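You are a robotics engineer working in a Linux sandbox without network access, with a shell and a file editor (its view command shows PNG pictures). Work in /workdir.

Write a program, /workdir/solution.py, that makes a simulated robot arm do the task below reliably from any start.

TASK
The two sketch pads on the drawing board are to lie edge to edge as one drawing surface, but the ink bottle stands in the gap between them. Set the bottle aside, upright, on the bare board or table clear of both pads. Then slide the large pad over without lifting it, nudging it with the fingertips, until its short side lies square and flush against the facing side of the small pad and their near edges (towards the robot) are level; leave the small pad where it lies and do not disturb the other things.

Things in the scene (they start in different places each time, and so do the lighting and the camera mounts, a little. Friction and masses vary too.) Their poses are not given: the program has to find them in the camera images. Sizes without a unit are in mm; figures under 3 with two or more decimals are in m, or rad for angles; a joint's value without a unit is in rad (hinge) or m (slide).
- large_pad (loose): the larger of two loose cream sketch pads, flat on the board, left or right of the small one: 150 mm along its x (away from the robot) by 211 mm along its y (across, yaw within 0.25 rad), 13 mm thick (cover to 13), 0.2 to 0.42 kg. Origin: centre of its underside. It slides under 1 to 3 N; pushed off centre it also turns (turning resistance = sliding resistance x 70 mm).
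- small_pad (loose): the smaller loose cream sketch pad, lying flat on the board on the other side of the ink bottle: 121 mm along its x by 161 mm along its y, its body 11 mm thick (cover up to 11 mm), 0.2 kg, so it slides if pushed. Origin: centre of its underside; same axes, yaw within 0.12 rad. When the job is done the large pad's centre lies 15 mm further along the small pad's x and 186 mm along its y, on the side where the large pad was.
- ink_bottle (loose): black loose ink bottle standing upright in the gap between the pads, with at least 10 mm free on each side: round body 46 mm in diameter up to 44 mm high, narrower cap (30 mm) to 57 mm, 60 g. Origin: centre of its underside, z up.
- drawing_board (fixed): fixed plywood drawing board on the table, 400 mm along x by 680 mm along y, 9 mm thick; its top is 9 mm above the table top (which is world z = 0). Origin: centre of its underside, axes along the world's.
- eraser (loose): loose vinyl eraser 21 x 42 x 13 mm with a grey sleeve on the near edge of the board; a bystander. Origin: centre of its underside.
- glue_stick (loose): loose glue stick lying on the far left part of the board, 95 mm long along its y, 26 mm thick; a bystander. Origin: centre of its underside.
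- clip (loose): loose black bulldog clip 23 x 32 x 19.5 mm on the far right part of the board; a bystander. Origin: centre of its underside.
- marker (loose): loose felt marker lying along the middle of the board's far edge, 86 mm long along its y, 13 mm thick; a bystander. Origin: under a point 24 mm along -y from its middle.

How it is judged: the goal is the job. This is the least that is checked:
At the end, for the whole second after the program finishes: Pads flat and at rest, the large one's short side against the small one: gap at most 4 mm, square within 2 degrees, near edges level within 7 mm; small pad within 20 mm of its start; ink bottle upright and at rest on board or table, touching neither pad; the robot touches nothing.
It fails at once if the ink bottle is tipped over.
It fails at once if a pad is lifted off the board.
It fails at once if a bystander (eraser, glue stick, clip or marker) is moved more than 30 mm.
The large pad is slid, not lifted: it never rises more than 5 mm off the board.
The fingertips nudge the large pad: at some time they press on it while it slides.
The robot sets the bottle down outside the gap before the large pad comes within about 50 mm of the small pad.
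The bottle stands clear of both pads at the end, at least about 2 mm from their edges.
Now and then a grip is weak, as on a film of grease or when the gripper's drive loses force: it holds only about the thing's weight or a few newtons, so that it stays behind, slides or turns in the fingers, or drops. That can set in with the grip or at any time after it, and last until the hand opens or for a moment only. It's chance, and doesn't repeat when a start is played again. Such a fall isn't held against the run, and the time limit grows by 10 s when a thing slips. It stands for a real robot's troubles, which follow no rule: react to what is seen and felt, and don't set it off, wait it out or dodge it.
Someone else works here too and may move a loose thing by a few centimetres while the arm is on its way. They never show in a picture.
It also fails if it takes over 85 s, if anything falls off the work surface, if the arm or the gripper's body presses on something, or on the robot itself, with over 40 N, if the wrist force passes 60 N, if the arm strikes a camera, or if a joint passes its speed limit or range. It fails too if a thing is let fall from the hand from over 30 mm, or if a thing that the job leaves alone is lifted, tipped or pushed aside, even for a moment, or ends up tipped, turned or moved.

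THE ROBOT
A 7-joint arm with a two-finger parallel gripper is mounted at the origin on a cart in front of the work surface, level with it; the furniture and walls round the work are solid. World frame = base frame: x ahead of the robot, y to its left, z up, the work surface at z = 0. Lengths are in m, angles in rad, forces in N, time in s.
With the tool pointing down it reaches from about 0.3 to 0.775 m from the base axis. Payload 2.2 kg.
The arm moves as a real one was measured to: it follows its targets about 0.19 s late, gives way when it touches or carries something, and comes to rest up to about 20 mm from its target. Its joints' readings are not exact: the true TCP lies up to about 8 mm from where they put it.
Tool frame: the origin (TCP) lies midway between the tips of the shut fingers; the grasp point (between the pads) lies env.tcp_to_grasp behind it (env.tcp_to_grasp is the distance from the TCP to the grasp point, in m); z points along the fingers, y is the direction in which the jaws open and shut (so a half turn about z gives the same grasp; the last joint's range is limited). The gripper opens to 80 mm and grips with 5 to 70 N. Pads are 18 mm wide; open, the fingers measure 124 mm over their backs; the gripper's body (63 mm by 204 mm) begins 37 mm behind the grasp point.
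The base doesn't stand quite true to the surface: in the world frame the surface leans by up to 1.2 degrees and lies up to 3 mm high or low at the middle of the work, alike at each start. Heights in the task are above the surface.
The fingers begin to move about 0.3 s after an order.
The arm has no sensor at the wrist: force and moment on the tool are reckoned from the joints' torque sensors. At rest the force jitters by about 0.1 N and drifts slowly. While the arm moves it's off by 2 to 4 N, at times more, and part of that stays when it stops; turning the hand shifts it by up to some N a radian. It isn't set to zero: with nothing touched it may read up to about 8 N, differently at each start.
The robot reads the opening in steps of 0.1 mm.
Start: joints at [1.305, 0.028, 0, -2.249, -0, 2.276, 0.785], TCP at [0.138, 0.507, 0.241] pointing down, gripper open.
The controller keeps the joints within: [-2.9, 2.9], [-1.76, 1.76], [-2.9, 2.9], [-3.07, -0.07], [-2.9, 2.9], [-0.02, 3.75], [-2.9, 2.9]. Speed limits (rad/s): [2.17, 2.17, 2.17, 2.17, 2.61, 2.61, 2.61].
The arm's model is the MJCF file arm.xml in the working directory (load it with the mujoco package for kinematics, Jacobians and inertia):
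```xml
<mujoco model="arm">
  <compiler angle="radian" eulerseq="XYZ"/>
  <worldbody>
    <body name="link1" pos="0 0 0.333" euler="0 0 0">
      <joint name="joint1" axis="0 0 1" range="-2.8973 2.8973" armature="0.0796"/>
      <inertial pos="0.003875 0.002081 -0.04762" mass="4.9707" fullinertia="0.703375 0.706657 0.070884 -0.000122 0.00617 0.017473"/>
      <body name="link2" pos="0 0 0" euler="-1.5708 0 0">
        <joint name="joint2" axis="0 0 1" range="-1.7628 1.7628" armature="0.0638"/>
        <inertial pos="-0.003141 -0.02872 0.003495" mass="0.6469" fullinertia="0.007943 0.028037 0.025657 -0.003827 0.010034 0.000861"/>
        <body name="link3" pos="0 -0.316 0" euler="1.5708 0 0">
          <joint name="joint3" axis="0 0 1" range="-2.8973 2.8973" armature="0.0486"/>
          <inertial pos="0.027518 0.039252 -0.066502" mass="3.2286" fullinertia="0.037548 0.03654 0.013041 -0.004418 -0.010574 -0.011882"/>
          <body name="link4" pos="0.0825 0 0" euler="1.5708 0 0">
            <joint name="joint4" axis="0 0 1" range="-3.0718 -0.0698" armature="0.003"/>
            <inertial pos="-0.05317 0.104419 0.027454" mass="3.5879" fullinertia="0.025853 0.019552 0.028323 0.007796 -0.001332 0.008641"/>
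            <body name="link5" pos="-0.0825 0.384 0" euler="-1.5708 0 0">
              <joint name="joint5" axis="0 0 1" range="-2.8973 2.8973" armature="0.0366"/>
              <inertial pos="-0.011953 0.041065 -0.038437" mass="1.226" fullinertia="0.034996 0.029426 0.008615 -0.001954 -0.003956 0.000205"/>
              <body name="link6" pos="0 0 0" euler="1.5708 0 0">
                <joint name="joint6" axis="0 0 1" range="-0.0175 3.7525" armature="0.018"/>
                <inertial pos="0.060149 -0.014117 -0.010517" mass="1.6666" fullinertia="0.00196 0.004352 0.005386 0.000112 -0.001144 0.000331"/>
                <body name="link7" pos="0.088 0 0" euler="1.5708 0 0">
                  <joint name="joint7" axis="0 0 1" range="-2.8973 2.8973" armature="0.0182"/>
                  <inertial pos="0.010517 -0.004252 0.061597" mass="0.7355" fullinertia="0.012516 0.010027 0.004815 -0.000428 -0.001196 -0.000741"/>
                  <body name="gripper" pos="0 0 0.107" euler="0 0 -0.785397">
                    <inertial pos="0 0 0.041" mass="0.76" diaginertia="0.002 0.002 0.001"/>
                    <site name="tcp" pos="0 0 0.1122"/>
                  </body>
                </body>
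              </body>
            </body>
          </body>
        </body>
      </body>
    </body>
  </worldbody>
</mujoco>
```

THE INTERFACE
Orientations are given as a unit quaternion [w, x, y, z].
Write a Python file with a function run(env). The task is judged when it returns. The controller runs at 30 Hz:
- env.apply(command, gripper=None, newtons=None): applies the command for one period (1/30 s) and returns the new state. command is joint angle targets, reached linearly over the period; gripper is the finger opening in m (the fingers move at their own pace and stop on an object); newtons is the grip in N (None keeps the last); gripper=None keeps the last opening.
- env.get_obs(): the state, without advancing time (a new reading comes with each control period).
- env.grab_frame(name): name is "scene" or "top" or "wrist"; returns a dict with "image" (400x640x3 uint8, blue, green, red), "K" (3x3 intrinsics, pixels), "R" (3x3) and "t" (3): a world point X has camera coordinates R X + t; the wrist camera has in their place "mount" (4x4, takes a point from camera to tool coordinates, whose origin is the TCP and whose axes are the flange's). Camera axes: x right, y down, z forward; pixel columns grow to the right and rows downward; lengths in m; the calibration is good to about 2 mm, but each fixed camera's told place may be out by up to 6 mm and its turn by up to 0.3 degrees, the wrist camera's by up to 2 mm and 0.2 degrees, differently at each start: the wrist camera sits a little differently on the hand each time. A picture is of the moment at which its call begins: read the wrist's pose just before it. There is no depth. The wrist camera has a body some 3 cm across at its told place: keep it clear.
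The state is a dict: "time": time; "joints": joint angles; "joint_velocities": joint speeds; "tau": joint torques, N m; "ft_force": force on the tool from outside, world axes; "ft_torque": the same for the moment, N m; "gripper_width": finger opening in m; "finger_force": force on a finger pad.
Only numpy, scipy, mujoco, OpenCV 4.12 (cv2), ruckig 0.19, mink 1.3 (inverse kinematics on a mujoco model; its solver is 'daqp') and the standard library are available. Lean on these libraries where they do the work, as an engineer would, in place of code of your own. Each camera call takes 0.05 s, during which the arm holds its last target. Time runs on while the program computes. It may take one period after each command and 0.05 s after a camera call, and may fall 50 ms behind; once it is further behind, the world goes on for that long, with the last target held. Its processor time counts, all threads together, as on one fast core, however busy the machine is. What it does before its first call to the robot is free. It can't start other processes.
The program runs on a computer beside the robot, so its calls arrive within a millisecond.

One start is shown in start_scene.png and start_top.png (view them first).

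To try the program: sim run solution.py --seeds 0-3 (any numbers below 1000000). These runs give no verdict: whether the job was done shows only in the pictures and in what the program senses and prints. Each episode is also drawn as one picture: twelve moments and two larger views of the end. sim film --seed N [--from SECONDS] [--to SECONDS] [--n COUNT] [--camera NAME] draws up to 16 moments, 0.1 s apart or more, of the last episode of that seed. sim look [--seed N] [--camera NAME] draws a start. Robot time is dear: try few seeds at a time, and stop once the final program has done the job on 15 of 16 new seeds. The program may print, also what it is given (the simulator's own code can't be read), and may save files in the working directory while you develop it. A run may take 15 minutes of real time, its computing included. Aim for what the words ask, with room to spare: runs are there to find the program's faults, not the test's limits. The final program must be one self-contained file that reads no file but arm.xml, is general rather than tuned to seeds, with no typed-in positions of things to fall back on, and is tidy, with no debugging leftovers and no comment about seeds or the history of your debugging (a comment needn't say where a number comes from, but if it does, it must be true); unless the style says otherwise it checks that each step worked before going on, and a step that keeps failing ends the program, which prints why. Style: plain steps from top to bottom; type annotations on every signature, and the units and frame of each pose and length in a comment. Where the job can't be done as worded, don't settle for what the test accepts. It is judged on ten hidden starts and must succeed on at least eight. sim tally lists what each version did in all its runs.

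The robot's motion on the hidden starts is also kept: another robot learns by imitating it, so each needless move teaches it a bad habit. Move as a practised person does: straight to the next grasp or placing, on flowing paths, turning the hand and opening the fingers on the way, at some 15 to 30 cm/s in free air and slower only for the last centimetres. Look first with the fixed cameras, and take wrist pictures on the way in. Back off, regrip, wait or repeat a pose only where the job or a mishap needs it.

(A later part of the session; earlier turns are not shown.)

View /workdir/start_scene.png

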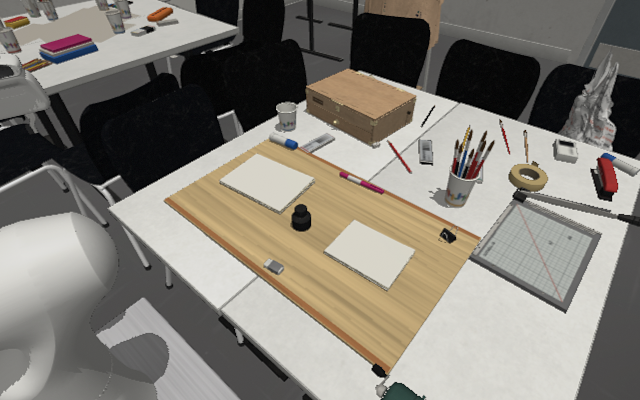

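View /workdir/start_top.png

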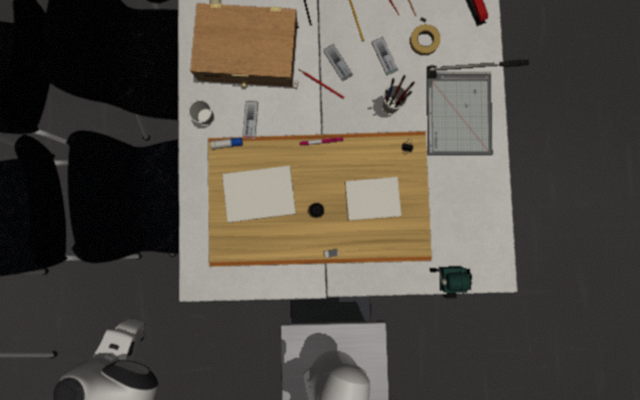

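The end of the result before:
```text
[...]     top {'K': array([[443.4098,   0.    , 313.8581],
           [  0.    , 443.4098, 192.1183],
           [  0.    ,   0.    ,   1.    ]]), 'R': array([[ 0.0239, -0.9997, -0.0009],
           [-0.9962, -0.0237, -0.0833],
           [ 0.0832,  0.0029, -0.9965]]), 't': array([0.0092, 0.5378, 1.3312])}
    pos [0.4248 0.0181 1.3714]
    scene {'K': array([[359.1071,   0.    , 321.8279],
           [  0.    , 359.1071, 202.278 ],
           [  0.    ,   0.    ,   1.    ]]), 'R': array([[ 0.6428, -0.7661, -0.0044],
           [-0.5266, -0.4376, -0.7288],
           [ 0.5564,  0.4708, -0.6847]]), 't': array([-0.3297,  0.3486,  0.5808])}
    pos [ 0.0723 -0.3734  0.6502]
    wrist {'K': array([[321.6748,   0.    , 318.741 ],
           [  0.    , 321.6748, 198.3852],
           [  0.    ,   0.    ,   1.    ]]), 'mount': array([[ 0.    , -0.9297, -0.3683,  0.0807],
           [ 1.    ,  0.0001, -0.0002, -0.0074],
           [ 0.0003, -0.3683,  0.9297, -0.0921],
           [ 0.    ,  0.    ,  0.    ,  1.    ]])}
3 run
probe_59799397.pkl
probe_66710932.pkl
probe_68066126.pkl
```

```bash
cd /workdir; python -c "
import cv2,numpy as np,pickle,glob
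f=pickle.load(open(sorted(glob.glob('data/probe*'))[1],'rb'))
a=cv2.resize(f['top']['image'][130:280,190:440],None,fx=6,fy=6,interpolation=cv2.INTER_NEAREST)
b=cv2.resize(f['scene']['image'][130:310,190:440],None,fx=6,fy=6,interpolation=cv2.INTER_NEAREST)
print((f['top']['image'].astype(float)-f['top2']['image']).std())
cv2.imwrite('m.png',np.vstack([a,b]))"
```

View /workdir/m.png

```text
2.273321791514223
```

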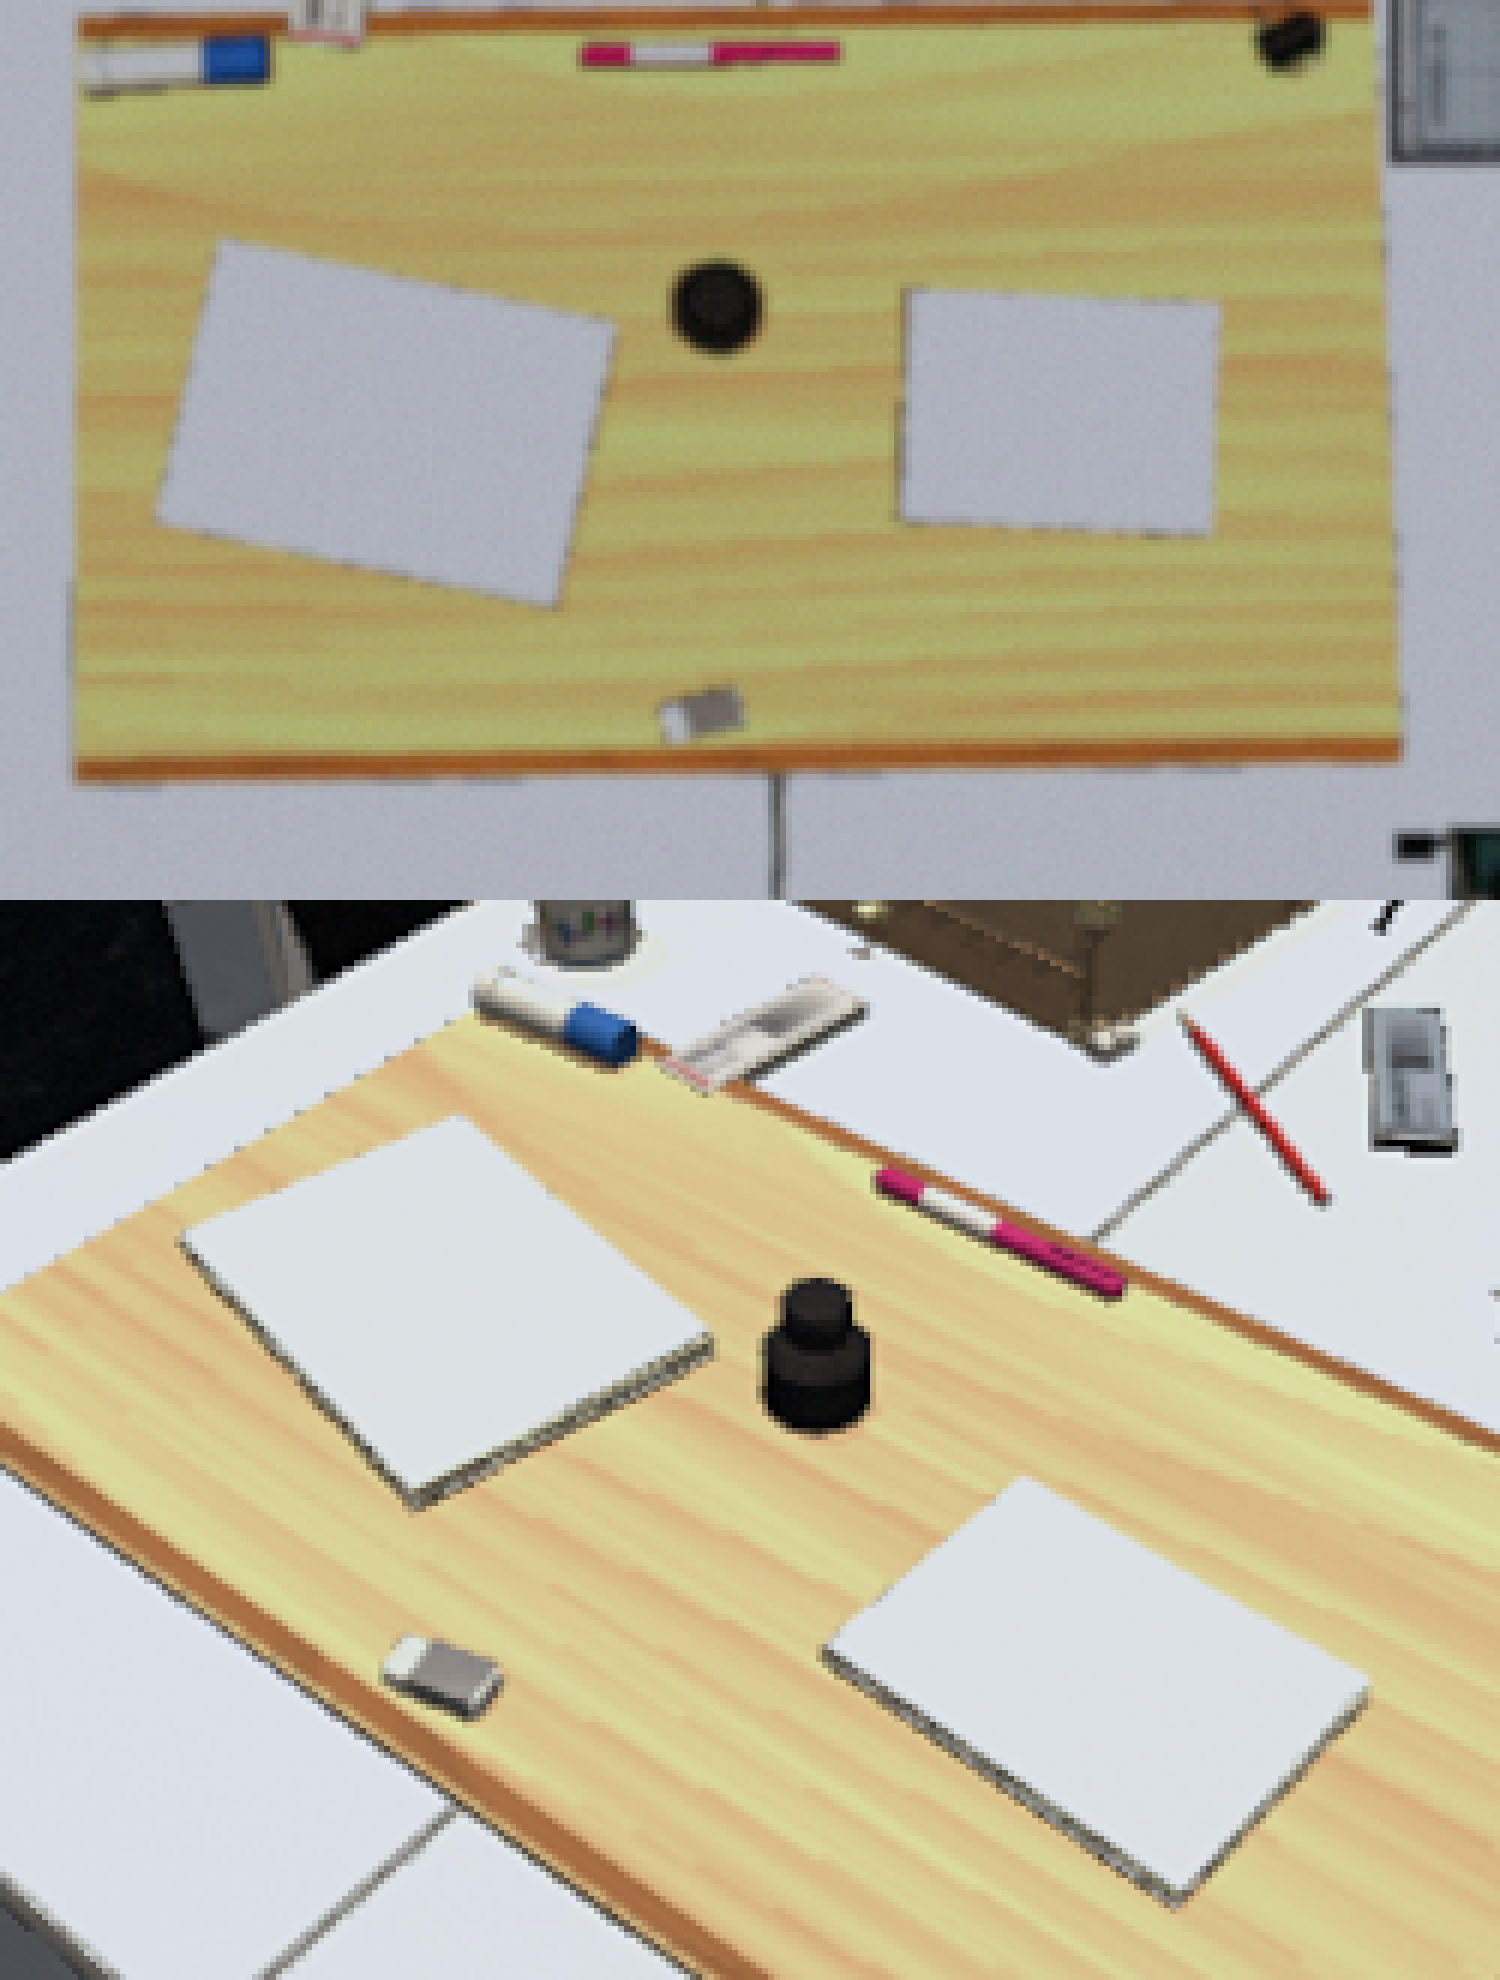

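```bash
cd /workdir; cat > t1.py <<'E'
import cv2,numpy as np,pickle,glob
for i in range(1,13):
    im=cv2.imread(f'pics/look_{i}.png').astype(np.float32)
    y=1-im[...,0]/((im[...,1]+im[...,2])/2+1)
    c=y[150:250,220:420]; b=im[150:250,220:420]
    print(i,np.percentile(c,[5,15,25,35,40,50,90]).round(2),np.percentile(b.max(2),[.3,.6,2,50]))
def bp(f,uv,z):
    d=f['R'].T@np.linalg.inv(f['K'])@[*uv,1];c=-f['R'].T@f['t'];return c+d*(z-c[2])/d[2]
f=pickle.load(open(sorted(glob.glob('data/probe*'))[1],'rb'))['top']
for p,z in [((75,780),.009),((1400,760),.009),((78,15),.009),((717,307),.045),((220,238),.022),((155,520),.022),((615,323),.022),((557,608),.022),((905,288),.02),((900,520),.02)]:
    print(bp(f,(190+p[0]/6-.5,130+p[1]/6-.5),z))
E
python t1.py
cat > tour.py <<'E'
import pickle,numpy as np,mujoco,mink,ruckig
def run(env):
    m=mujoco.MjModel.from_xml_path('arm.xml');cfg=mink.Configuration(m);d=mujoco.MjData(m)
    ft=mink.FrameTask('tcp','site',1,.5);pt=mink.PostureTask(m,[0,0,.02,0,0,0,0])
    o=env.get_obs();cfg.update(o['joints']);pt.set_target(o['joints'])
    def fk(q):
        d.qpos[:]=q;mujoco.mj_kinematics(m,d);R=d.site_xmat[0].reshape(3,3);return np.r_[d.site_xpos[0],np.arctan2(R[1,0],R[0,0])]
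    def ik(p):
        R=mink.SO3.from_z_radians(p[3])@mink.SO3.from_x_radians(np.pi)
        ft.set_target(mink.SE3.from_rotation_and_translation(R,p[:3]))
        for _ in range(3):cfg.integrate_inplace(mink.solve_ik(cfg,[ft,pt],1,'daqp',1e-6),1)
        return cfg.q.copy()
    log=[];fr=[];ref=fk(o['joints'])
    def snap():
        for n in('wrist','top','scene'):
            o=env.get_obs();fr.append((n,o,env.grab_frame(n)))
    def go(p,v=.25,hold=20):
        nonlocal ref
        p=np.array(p,float);T=max(1.6*np.linalg.norm(p[:3]-ref[:3])/v,.6);n=int(T*30);a=ref
        for i in range(1,n+hold):
            s=min(i/n,1);s=s*s*(3-2*s);ref=a+(p-a)*s;q=ik(ref);log.append((ref,q,env.apply(q,.08)))
        snap()
    snap()
    go([.55,.1,.17,1.57]);go([.58,.02,.11,1.57]);go([.55,.33,.1,1.37]);go([.55,.33,.05,1.37],.06);go([.53,.16,.05,1.57],.07)
    go([.53,-.27,.1,1.57]);go([.53,-.27,.05,1.57],.06);go([.53,-.27,.0,1.57],.03);go([.53,-.27,.1,1.57])
    pickle.dump((log,fr),open('data/tour.pkl','wb'))
E
```

```text
1 [0.09 0.1  0.11 0.42 0.43 0.43 0.44] [ 19.  24. 146. 175.]
2 [0.15 0.15 0.16 0.46 0.47 0.48 0.49] [ 17.  21. 137. 181.]
3 [0.11 0.11 0.12 0.43 0.43 0.44 0.45] [ 18.  23. 135. 193.]
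4 [0.07 0.07 0.08 0.42 0.43 0.43 0.44] [ 22.  28. 152. 172.]
5 [-0.04 -0.03 -0.02  0.34  0.35  0.37  0.41] [ 19.  25. 152. 177.]
6 [-0.07 -0.07 -0.02  0.38  0.39  0.4   0.43] [ 22.  28. 155. 174.]
7 [-0.    0.    0.03  0.35  0.36  0.36  0.39] [ 44.  48. 137. 158.]
8 [-0.01 -0.01  0.    0.38  0.4   0.41  0.45] [ 16.  21. 129. 155.]
9 [-0.09 -0.08 -0.04  0.4   0.41  0.42  0.45] [ 23.     30.994 158.98  180.   ]
10 [-0.01 -0.01  0.02  0.33  0.34  0.36  0.41] [ 19.     26.994 152.    178.   ]
11 [0.11 0.12 0.13 0.41 0.41 0.41 0.43] [ 49.  52. 162. 190.]
12 [0.09 0.09 0.1  0.43 0.44 0.44 0.46] [ 16.  19.  85. 159.]
[0.35031675 0.37287168 0.009     ]
[ 0.34686966 -0.29872123  0.009     ]
[0.74463922 0.37308293 0.009     ]
[0.58066689 0.04326215 0.045     ]
[0.62398503 0.29682262 0.022     ]
[0.48046837 0.32980238 0.022     ]
[0.57629914 0.09554873 0.022     ]
[0.43205868 0.12700699 0.022     ]
[ 0.5916756  -0.05298355  0.02      ]
[ 0.47310771 -0.04740014  0.02      ]
```

```bash
cd /workdir; sed -i 's/^    go(\[.53,-.27,.1,1.57\]);go(\[.53,-.27,.05/    go([.53,.16,.12,1.57]);go([.53,-.27,.1,1.57]);go([.53,-.27,.05/' tour.py; sim run tour.py --seeds 5; cat > t2.py <<'E'
import pickle,numpy as np,mujoco,cv2
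np.set_printoptions(precision=4,suppress=True,linewidth=200)
log,fr=pickle.load(open('data/tour.pkl','rb'))
m=mujoco.MjModel.from_xml_path('arm.xml');d=mujoco.MjData(m)
def fk(q):
    d.qpos[:]=q;mujoco.mj_kinematics(m,d);R=d.site_xmat[0].reshape(3,3);return np.r_[d.site_xpos[0],np.arctan2(R[1,0],R[0,0])]
cv2.imwrite('m.png',np.vstack([np.hstack([fr[i*3+j][2]['image'] for j in range(3)]) for i in (1,3,4,5,7)]))
import matplotlib;matplotlib.use('Agg');import matplotlib.pyplot as P
t=[l[2]['time'] for l in log];X=np.array([fk(l[2]['joints']) for l in log]);R=np.array([l[0] for l in log])
f,a=P.subplots(5,figsize=(16,14))
a[0].plot(t,R[:,:3]);a[0].plot(t,X[:,:3],'--')
Rd=np.array([np.interp(np.array(t)-.19,t,R[:,i]) for i in range(4)]).T
a[1].plot(t,(X-Rd)[:,:3]*1000);a[2].plot(t,(X-Rd)[:,3]);a[3].plot(t,[l[1]-l[2]['joints'] for l in log]);a[4].plot(t,[l[2]['ft_force'] for l in log])
for x in a:x.grid()
P.tight_layout();P.savefig('p.png')
E
python t2.py
```

View /workdir/m.png

```text
seed 5: ran (28.82 s)
  peaks (forces smoothed over 0.04 s; joint_speed as a share of its limit): {'wrist_N': 11.57, 'joint_speed': 0.24}
seed 5 drawn, picture: /workdir/pics/film_4_5.png
1 run
Traceback (most recent call last):
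  File "/workdir/t2.py", line 8, in <module>
    import matplotlib;matplotlib.use('Agg');import matplotlib.pyplot as P
    ^^^^^^^^^^^^^^^^^
ModuleNotFoundError: No module named 'matplotlib'
```

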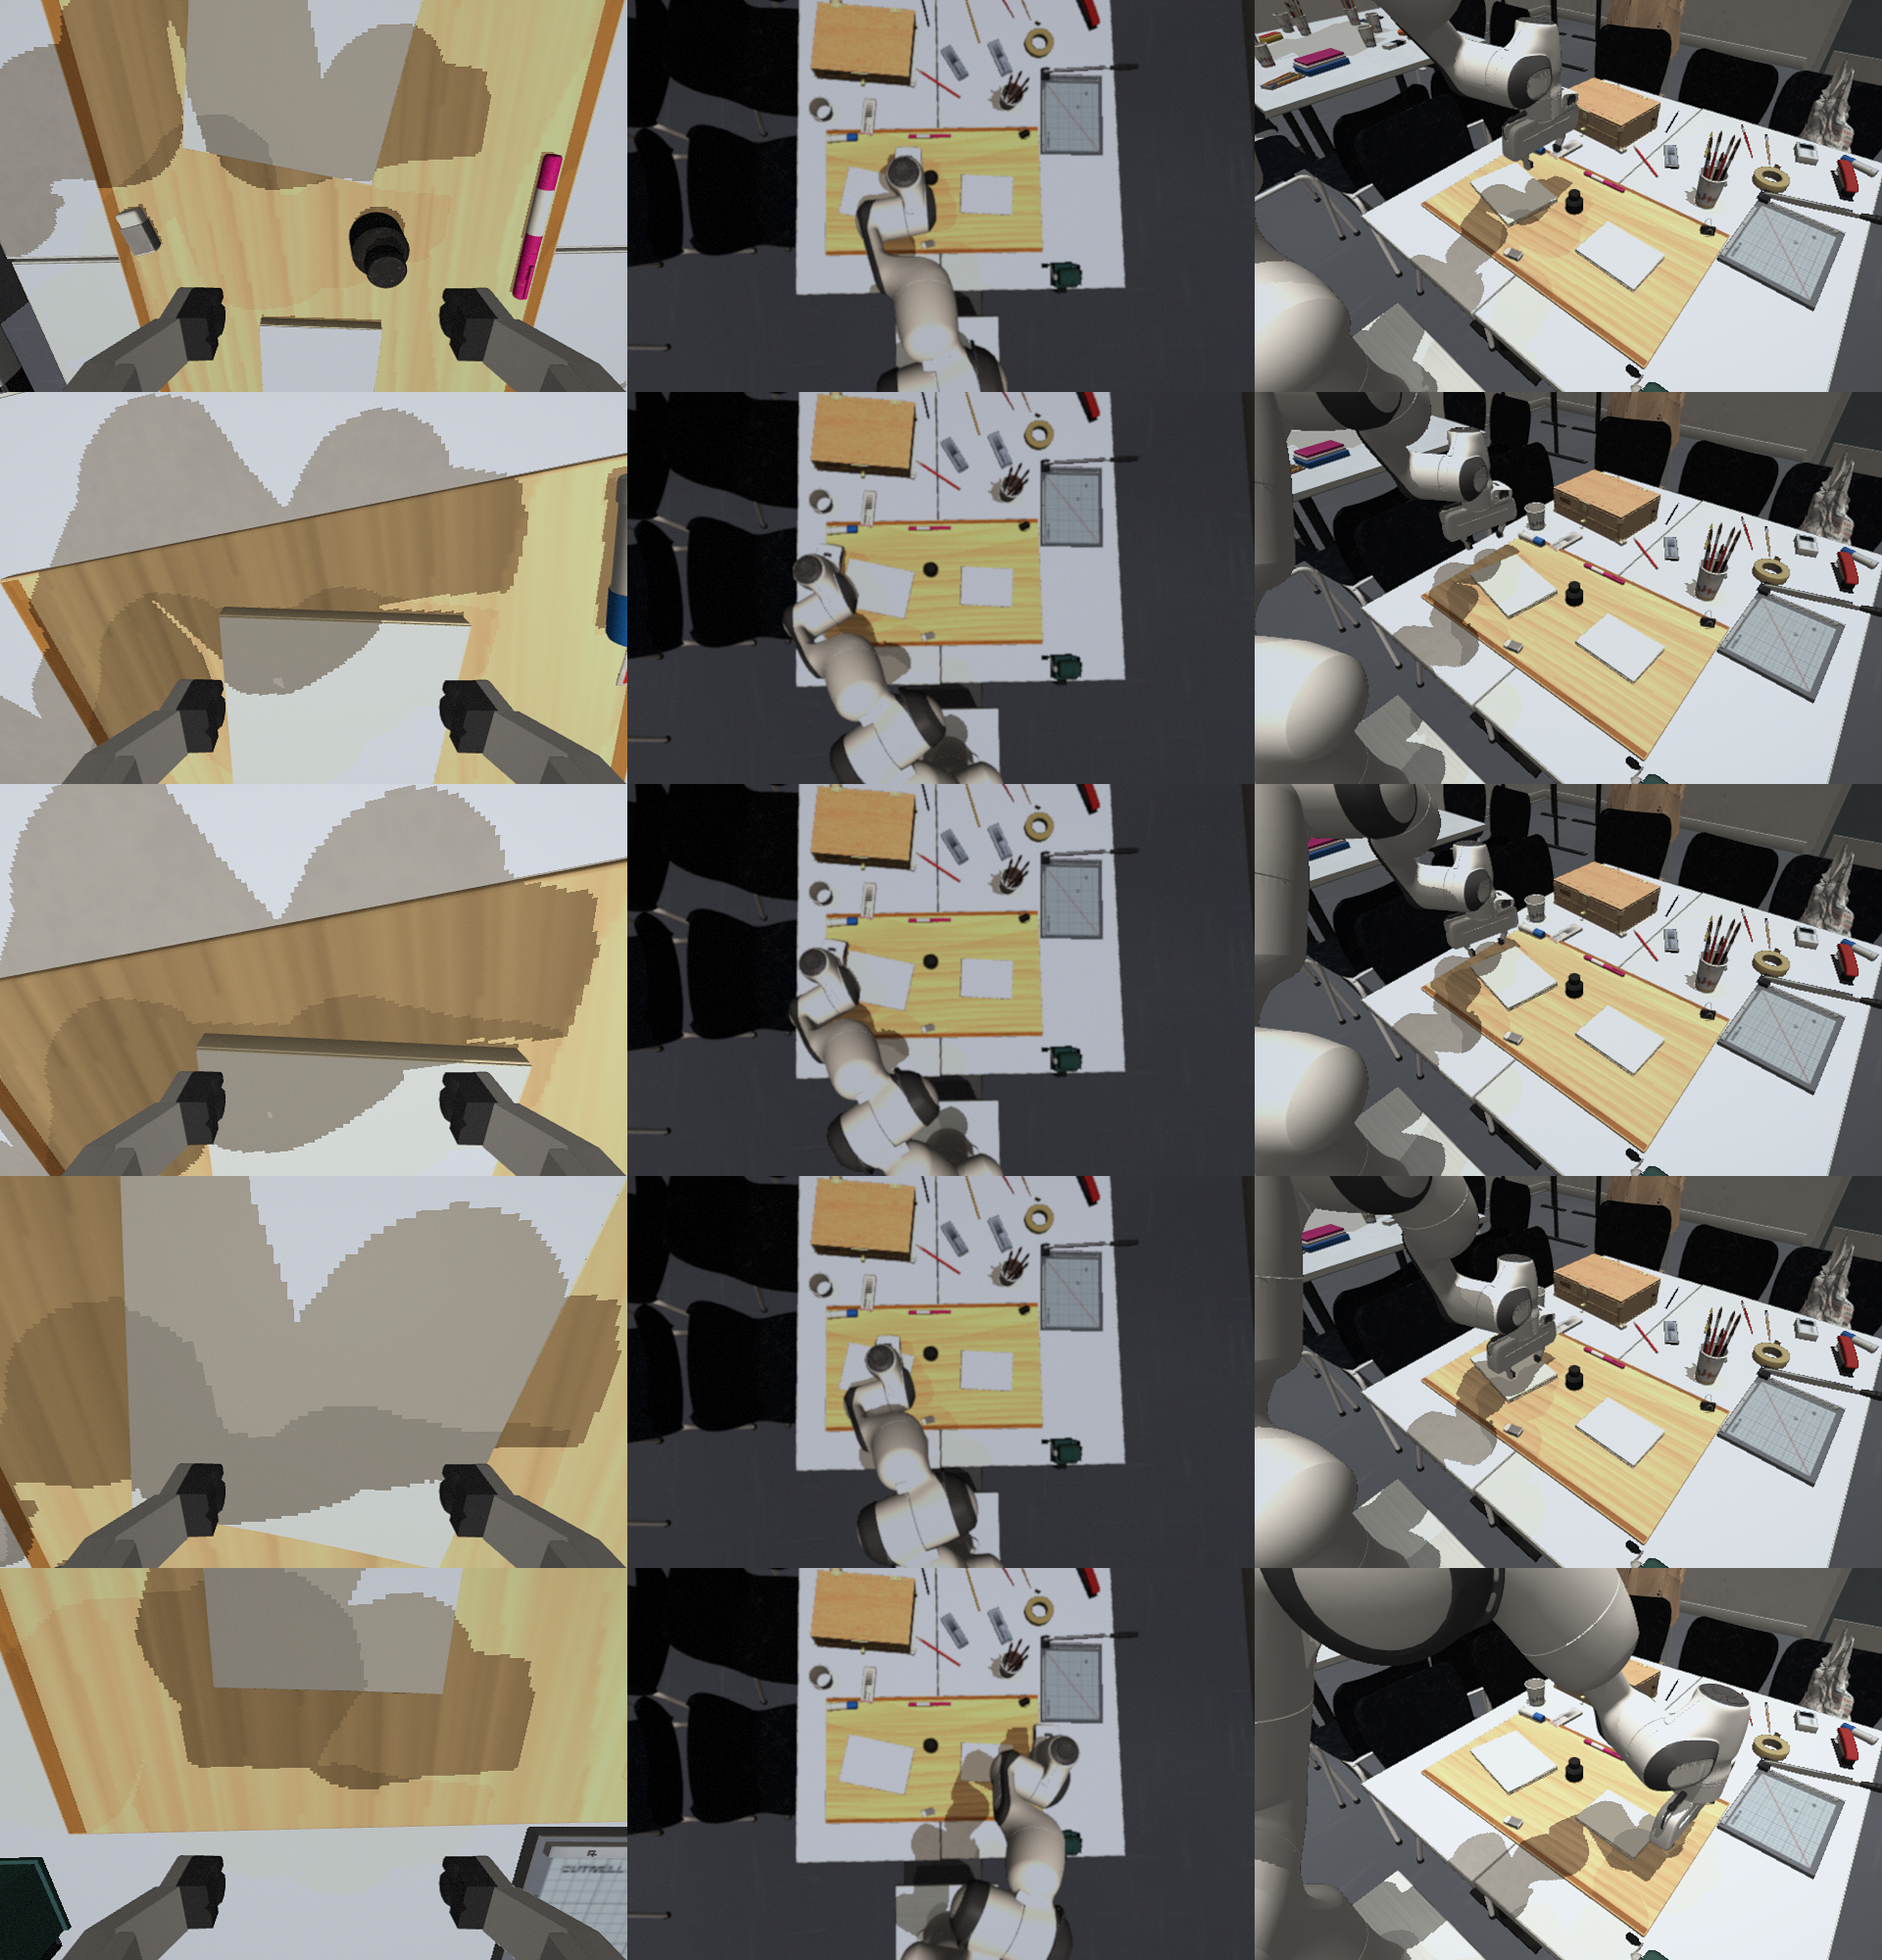

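```bash
cd /workdir; cat > plot.py <<'E'
import cv2,numpy as np
C=[(0,0,220),(0,160,0),(220,0,0),(0,160,200),(200,0,200),(160,160,0),(0,0,0)]
def plot(t,rows,fn='p.png',W=1700,H=260):
    t=np.array(t);out=[]
    for name,Y in rows:
        Y=np.array(Y,float).reshape(len(t),-1);im=np.full((H,W,3),255,np.uint8);lo,hi=Y.min(),Y.max()+1e-9
        X=60+(t-t[0])/(t[-1]-t[0])*(W-70);g=lambda y:H-15-(y-lo)/(hi-lo)*(H-30)
        st=10**np.floor(np.log10((hi-lo)/2.5))
        if (hi-lo)/st>12:st*=2
        for v in np.arange(np.ceil(lo/st),hi/st)*st:
            cv2.line(im,(60,int(g(v))),(W,int(g(v))),(215,)*3);cv2.putText(im,f'{v:.3g}',(2,int(g(v))+4),0,.4,0)
        for s in range(int(np.ceil(t[0])),int(t[-1])+1):
            x=int(np.interp(s,t,X));cv2.line(im,(x,0),(x,H),(215,)*3);cv2.putText(im,str(s),(x,H-2),0,.4,0)
        for i in range(Y.shape[1]):cv2.polylines(im,[np.c_[X,g(Y[:,i])].astype(np.int32)],False,C[i%7],1,16)
        cv2.putText(im,name,(70,14),0,.5,0);out.append(im)
    cv2.imwrite(fn,np.vstack(out))
E
sed -i '/^import matplotlib/,$d' t2.py; cat >> t2.py <<'E'
from plot import plot
t=np.array([l[2]['time'] for l in log]);X=np.array([fk(l[2]['joints']) for l in log]);R=np.array([l[0] for l in log])
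Rd=np.array([np.interp(t-.19,t,R[:,i]) for i in range(4)]).T
Q=np.array([l[2]['joints'] for l in log]);Qc=np.array([l[1] for l in log]);V=np.array([l[2]['joint_velocities'] for l in log])
Qd=np.array([np.interp(t-.19,t,Qc[:,i]) for i in range(7)]).T
plot(t,[('pos',np.c_[R[:,:3],X[:,:3]]),('err mm',(X-Rd)[:,:3]*1e3),('yaw',(X-Rd)[:,3]),('qd-q',Qd-Q),('v',V),('F',[l[2]['ft_force'] for l in log])])
for j in range(7):
  for dl in (0,.033,.066,.1):
    e=np.interp(t-dl,t,Qc[:,j])-Q[:,j];k=abs(V[:,j])>.015
    if k.sum()<10:continue
    A=np.c_[V[:,j],np.sign(V[:,j]),t*0+1][k];c=np.linalg.lstsq(A,e[k])[0];print(j,dl,c,(A@c-e[k]).std().round(4))
print(X[:,2].min())
E
python t2.py
```

View /workdir/p.png

```text
0 0 [ 0.185   0.0071 -0.0071] 0.0072
0 0.033 [ 0.1536  0.007  -0.007 ] 0.0052
0 0.066 [ 0.1218  0.0068 -0.007 ] 0.0037
0 0.1 [ 0.0886  0.0066 -0.007 ] 0.0026
1 0 [ 0.177   0.0263 -0.0118] 0.0128
1 0.033 [ 0.1623  0.0247 -0.012 ] 0.0101
1 0.066 [ 0.1441  0.0234 -0.0122] 0.0077
1 0.1 [ 0.1215  0.0223 -0.0123] 0.0055
2 0 [0.1071 0.0011 0.0066] 0.0014
2 0.033 [0.1071 0.0011 0.0066] 0.0014
2 0.066 [0.1071 0.0011 0.0066] 0.0014
2 0.1 [0.1071 0.0011 0.0066] 0.0014
3 0 [ 0.2534  0.0213 -0.0027] 0.0087
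3 0.033 [ 0.2228  0.0213 -0.0027] 0.0075
3 0.066 [ 0.1909  0.0213 -0.0027] 0.0066
3 0.1 [ 0.1569  0.0215 -0.0026] 0.0062
5 0 [ 0.1094  0.0269 -0.011 ] 0.0096
5 0.033 [ 0.0982  0.0257 -0.0109] 0.0082
5 0.066 [ 0.0825  0.0247 -0.0107] 0.0068
5 0.1 [ 0.0618  0.0238 -0.0105] 0.0058
6 0 [0.1783 0.0254 0.0014] 0.0077
6 0.033 [0.1466 0.0253 0.0014] 0.0054
6 0.066 [0.1145 0.0252 0.0014] 0.0035
6 0.1 [0.0813 0.025  0.0014] 0.0021
0.013571419767393761
```

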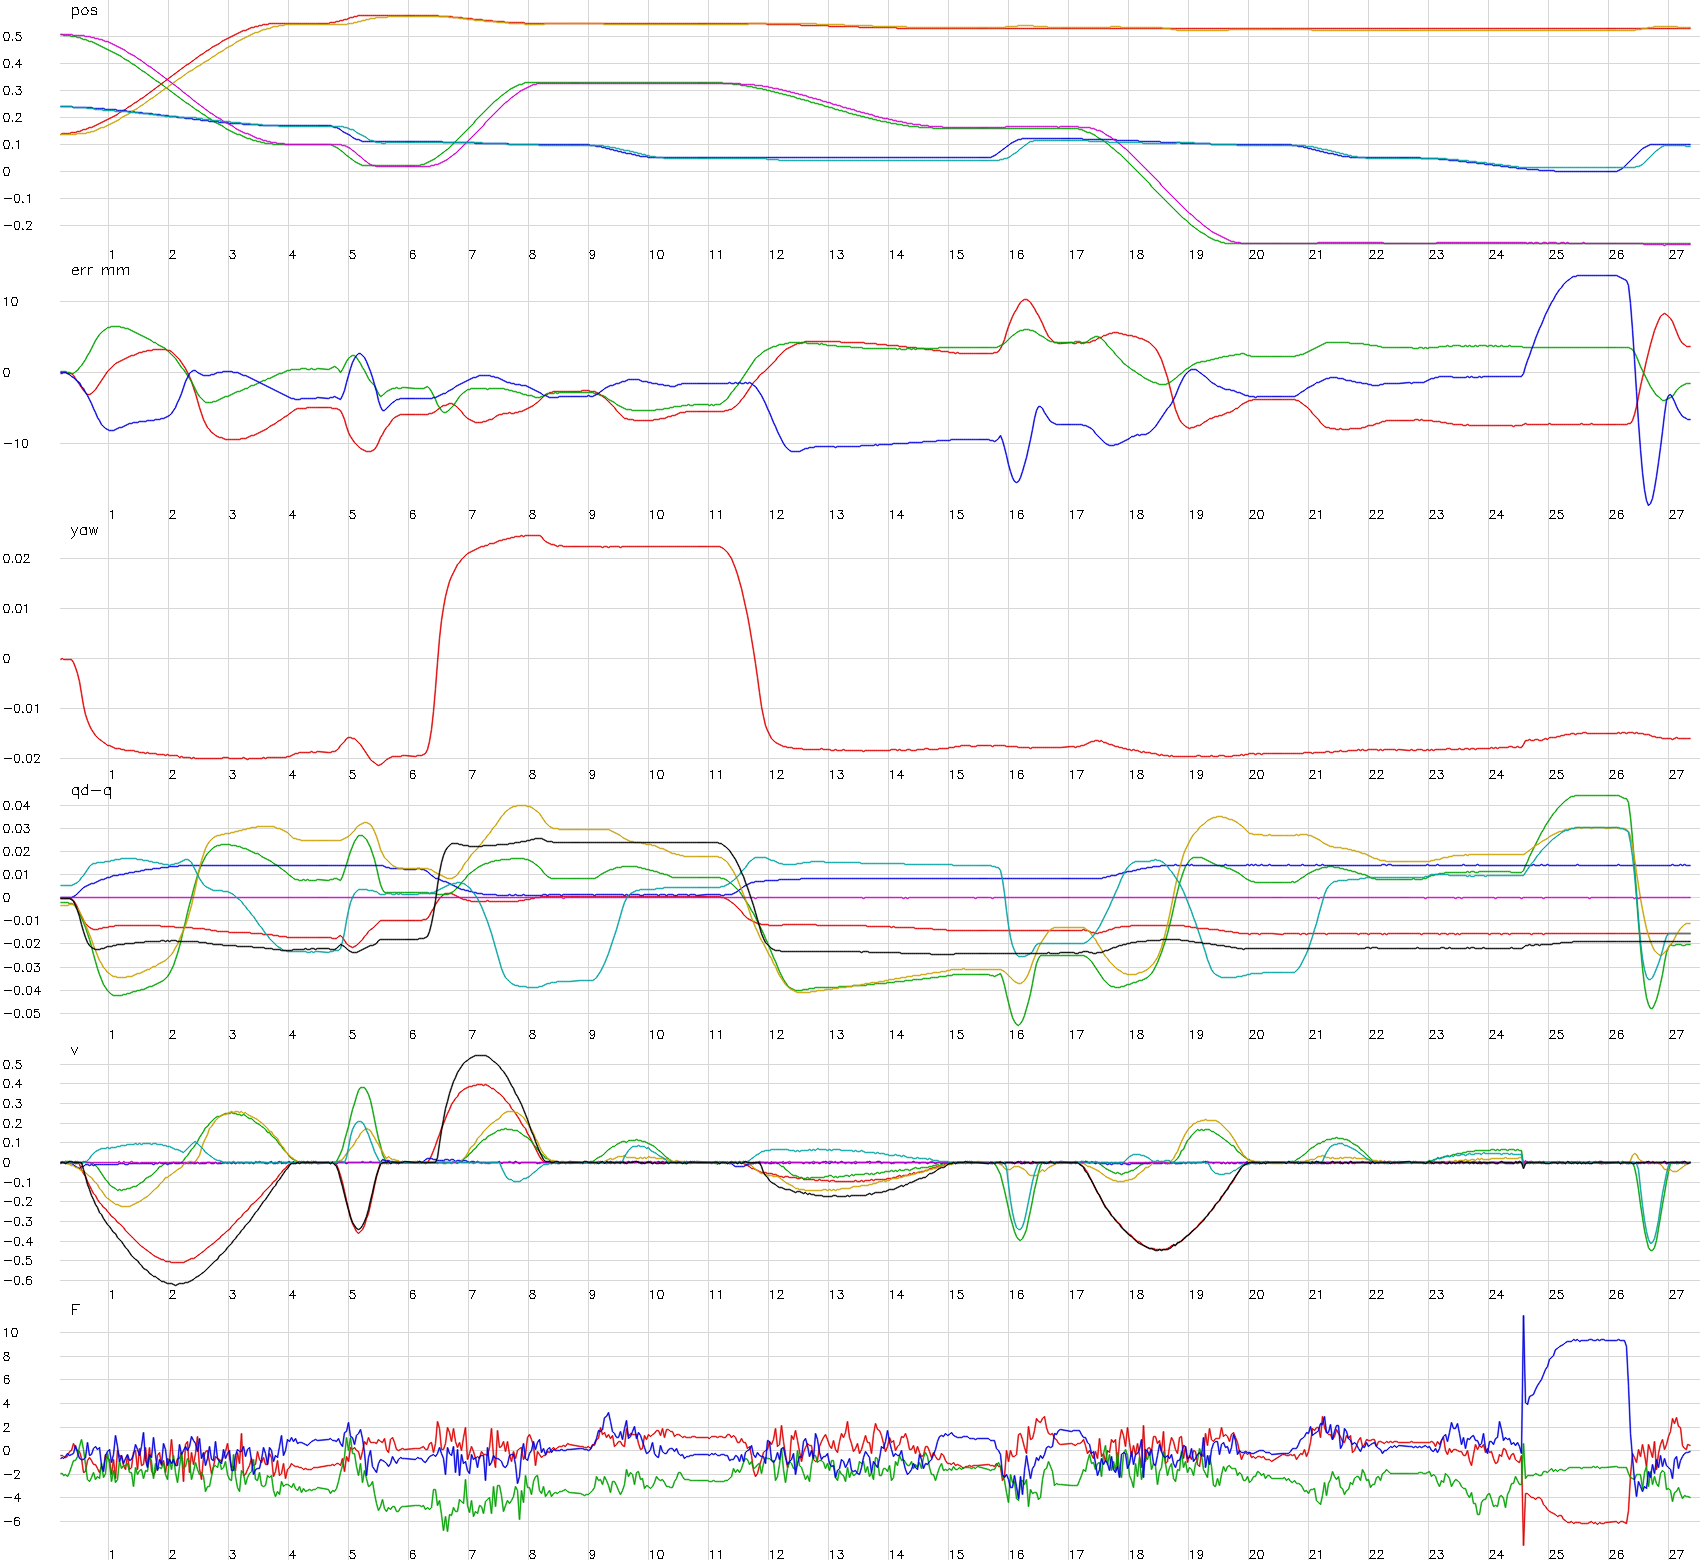

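```bash
cd /workdir; cat > surro.py <<'E'
import pickle,numpy as np,mujoco
np.set_printoptions(precision=3,suppress=True,linewidth=200)
KQ=np.array([40,30,50,25,35,25,10.]);DQ=np.array([4,6,5,5,3,2,1.])
class Sim:
    def __init__(s,p,q0):
        s.m=mujoco.MjModel.from_xml_path('arm.xml');s.m.opt.gravity[:]=0;s.m.opt.timestep=1/300;s.d=mujoco.MjData(s.m);s.d.qpos[:]=q0;s.p=p
        s.m.dof_frictionloss[:]=abs(p[7:14]);s.m.dof_damping[:]=DQ*p[1];s.m.dof_solimp[:,:2]=.999;s.m.dof_solref[:,0]=.007
        s.T=[-1,0];s.C=[q0,q0];s.J=np.zeros((6,7));s.F=np.zeros(3)
    def step(s,c,dt):
        p=s.p;s.T=s.T[-12:]+[s.T[-1]+dt];s.C=s.C[-12:]+[np.array(c)]
        Kx=np.r_[[400*p[2]]*3,[15*p[3]]*3];Dx=np.r_[[37*p[4]]*3,[2*p[5]]*3]
        for _ in range(round(dt*300)):
            t=s.d.time-p[6];i=max(np.searchsorted(s.T,t),1);a=(t-s.T[i-1])/(s.T[i]-s.T[i-1]);e=s.C[i-1]*(1-a)+s.C[i]*a-s.d.qpos
            mujoco.mj_step1(s.m,s.d);mujoco.mj_jacSite(s.m,s.d,s.J[:3],s.J[3:],0);J=s.J
            s.d.qfrc_applied[:]=p[0]*KQ*e+J.T@(Kx*(J@e)-Dx*(J@s.d.qvel))+p[14:21]+J[:3].T@s.F;mujoco.mj_step2(s.m,s.d)
        return s.d.qpos.copy()
if __name__=='__main__':
    from scipy.optimize import least_squares
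    log,_=pickle.load(open('data/tour.pkl','rb'));log=[l for l in log if l[2]['time']<24.4]
    Q=np.array([l[2]['joints'] for l in log])
    p0=np.r_[1,1,1,1,1,1,.06,.5,1,.5,.8,.5,.4,.4,np.zeros(7)+.01]
    def res(p):
        s=Sim(p,Q[0]);t=log[0][2]['time']-1/30;o=[]
        for l in log:
            g=l[2]['time']-t-1/30;t=l[2]['time']
            if g>.01:s.step(s.C[-1],round(g*300)/300)
            o.append(s.step(l[1],1/30))
        return np.r_[(np.array(o)-Q).ravel(),.005*(p-p0)]
    r=least_squares(lambda x:res(x-1),p0+1,diff_step=2e-3,max_nfev=20);p=r.x-1;print(p,res(p0).std(),r.fun[:-21].reshape(-1,7).std(0)*1e3);np.save('data/p.npy',p)
E
time python surro.py
```

```text
[ 2.764  2.172  0.932  1.605  0.213  0.656  0.116  1.832  2.098  1.056  2.008  0.833  1.785  1.104  0.423  2.429 -1.423 -0.861  0.039  0.395 -0.067] 0.009073849229414808 [1.772 1.77  0.922 1.928 0.063 1.542 0.767]

real	0m36.117s
user	0m40.012s
sys	0m0.073s
```

```bash
cd /workdir; python - <<'E'
import re
s=open('surro.py').read()
s=s.replace("DQ*p[1]","DQ*p[1]*p[28:35]").replace("p[0]*KQ*e","p[0]*p[21:28]*KQ*e")
s=s.replace("p0=np.r_[1,1,1,1,1,1,.06,.5,1,.5,.8,.5,.4,.4,np.zeros(7)+.01]","import sys;k=float(sys.argv[1]);p0=np.r_[k,k,1,1,1,1,.1,np.array([.7,.8,.5,.8,.4,.6,.4])*k,np.array([.1,.9,-.5,-.3,0,.1,0])*k,np.ones(14)]").replace("'data/p.npy'","f'data/p{sys.argv[1]}.npy'").replace("max_nfev=20","max_nfev=30")
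open('surro.py','w').write(s)
E
for k in 1 2 3; do OMP_NUM_THREADS=1 python surro.py $k & done; wait
```

```text
[ 1.93   1.928  0.68   1.055  0.274  0.978  0.1    1.53   1.967  0.861  1.061  0.584  1.401  0.836  0.722  2.047 -0.885 -0.69   0.044  0.339 -0.044  1.723  1.427  0.956  0.63   0.998  1.183  1.132
  1.746  1.137  1.23   0.588  0.991  1.072  0.914] 0.004454471982669989 [0.877 1.334 0.639 1.708 0.152 1.406 0.462]
[ 2.625  2.414  0.695  1.036  0.261  0.933  0.102  1.607  2.035  0.886  1.08   0.714  1.437  0.826  0.772  2.109 -0.923 -0.701  0.029  0.354 -0.044  1.343  1.091  0.738  0.468  1.     0.897  0.824
  1.439  0.931  1.059  0.47   0.595  0.861  0.703] 0.003968434212727961 [0.871 1.311 0.619 1.688 0.149 1.406 0.477]
[ 2.709  2.855  0.715  1.089  0.238  0.991  0.105  1.661  2.118  0.929  1.13   1.2    1.498  0.901  0.795  2.192 -0.989 -0.722  0.049  0.37  -0.047  1.347  1.103  0.766  0.476  0.999  0.904  0.892
  1.234  0.806  1.036  0.411  0.995  0.733  0.64 ] 0.005172261385452063 [0.873 1.317 0.612 1.69  0.154 1.405 0.52 ]
WARNING: Nan, Inf or huge value in QACC at DOF 0. The simulation is unstable. Time = 0.8233.
```

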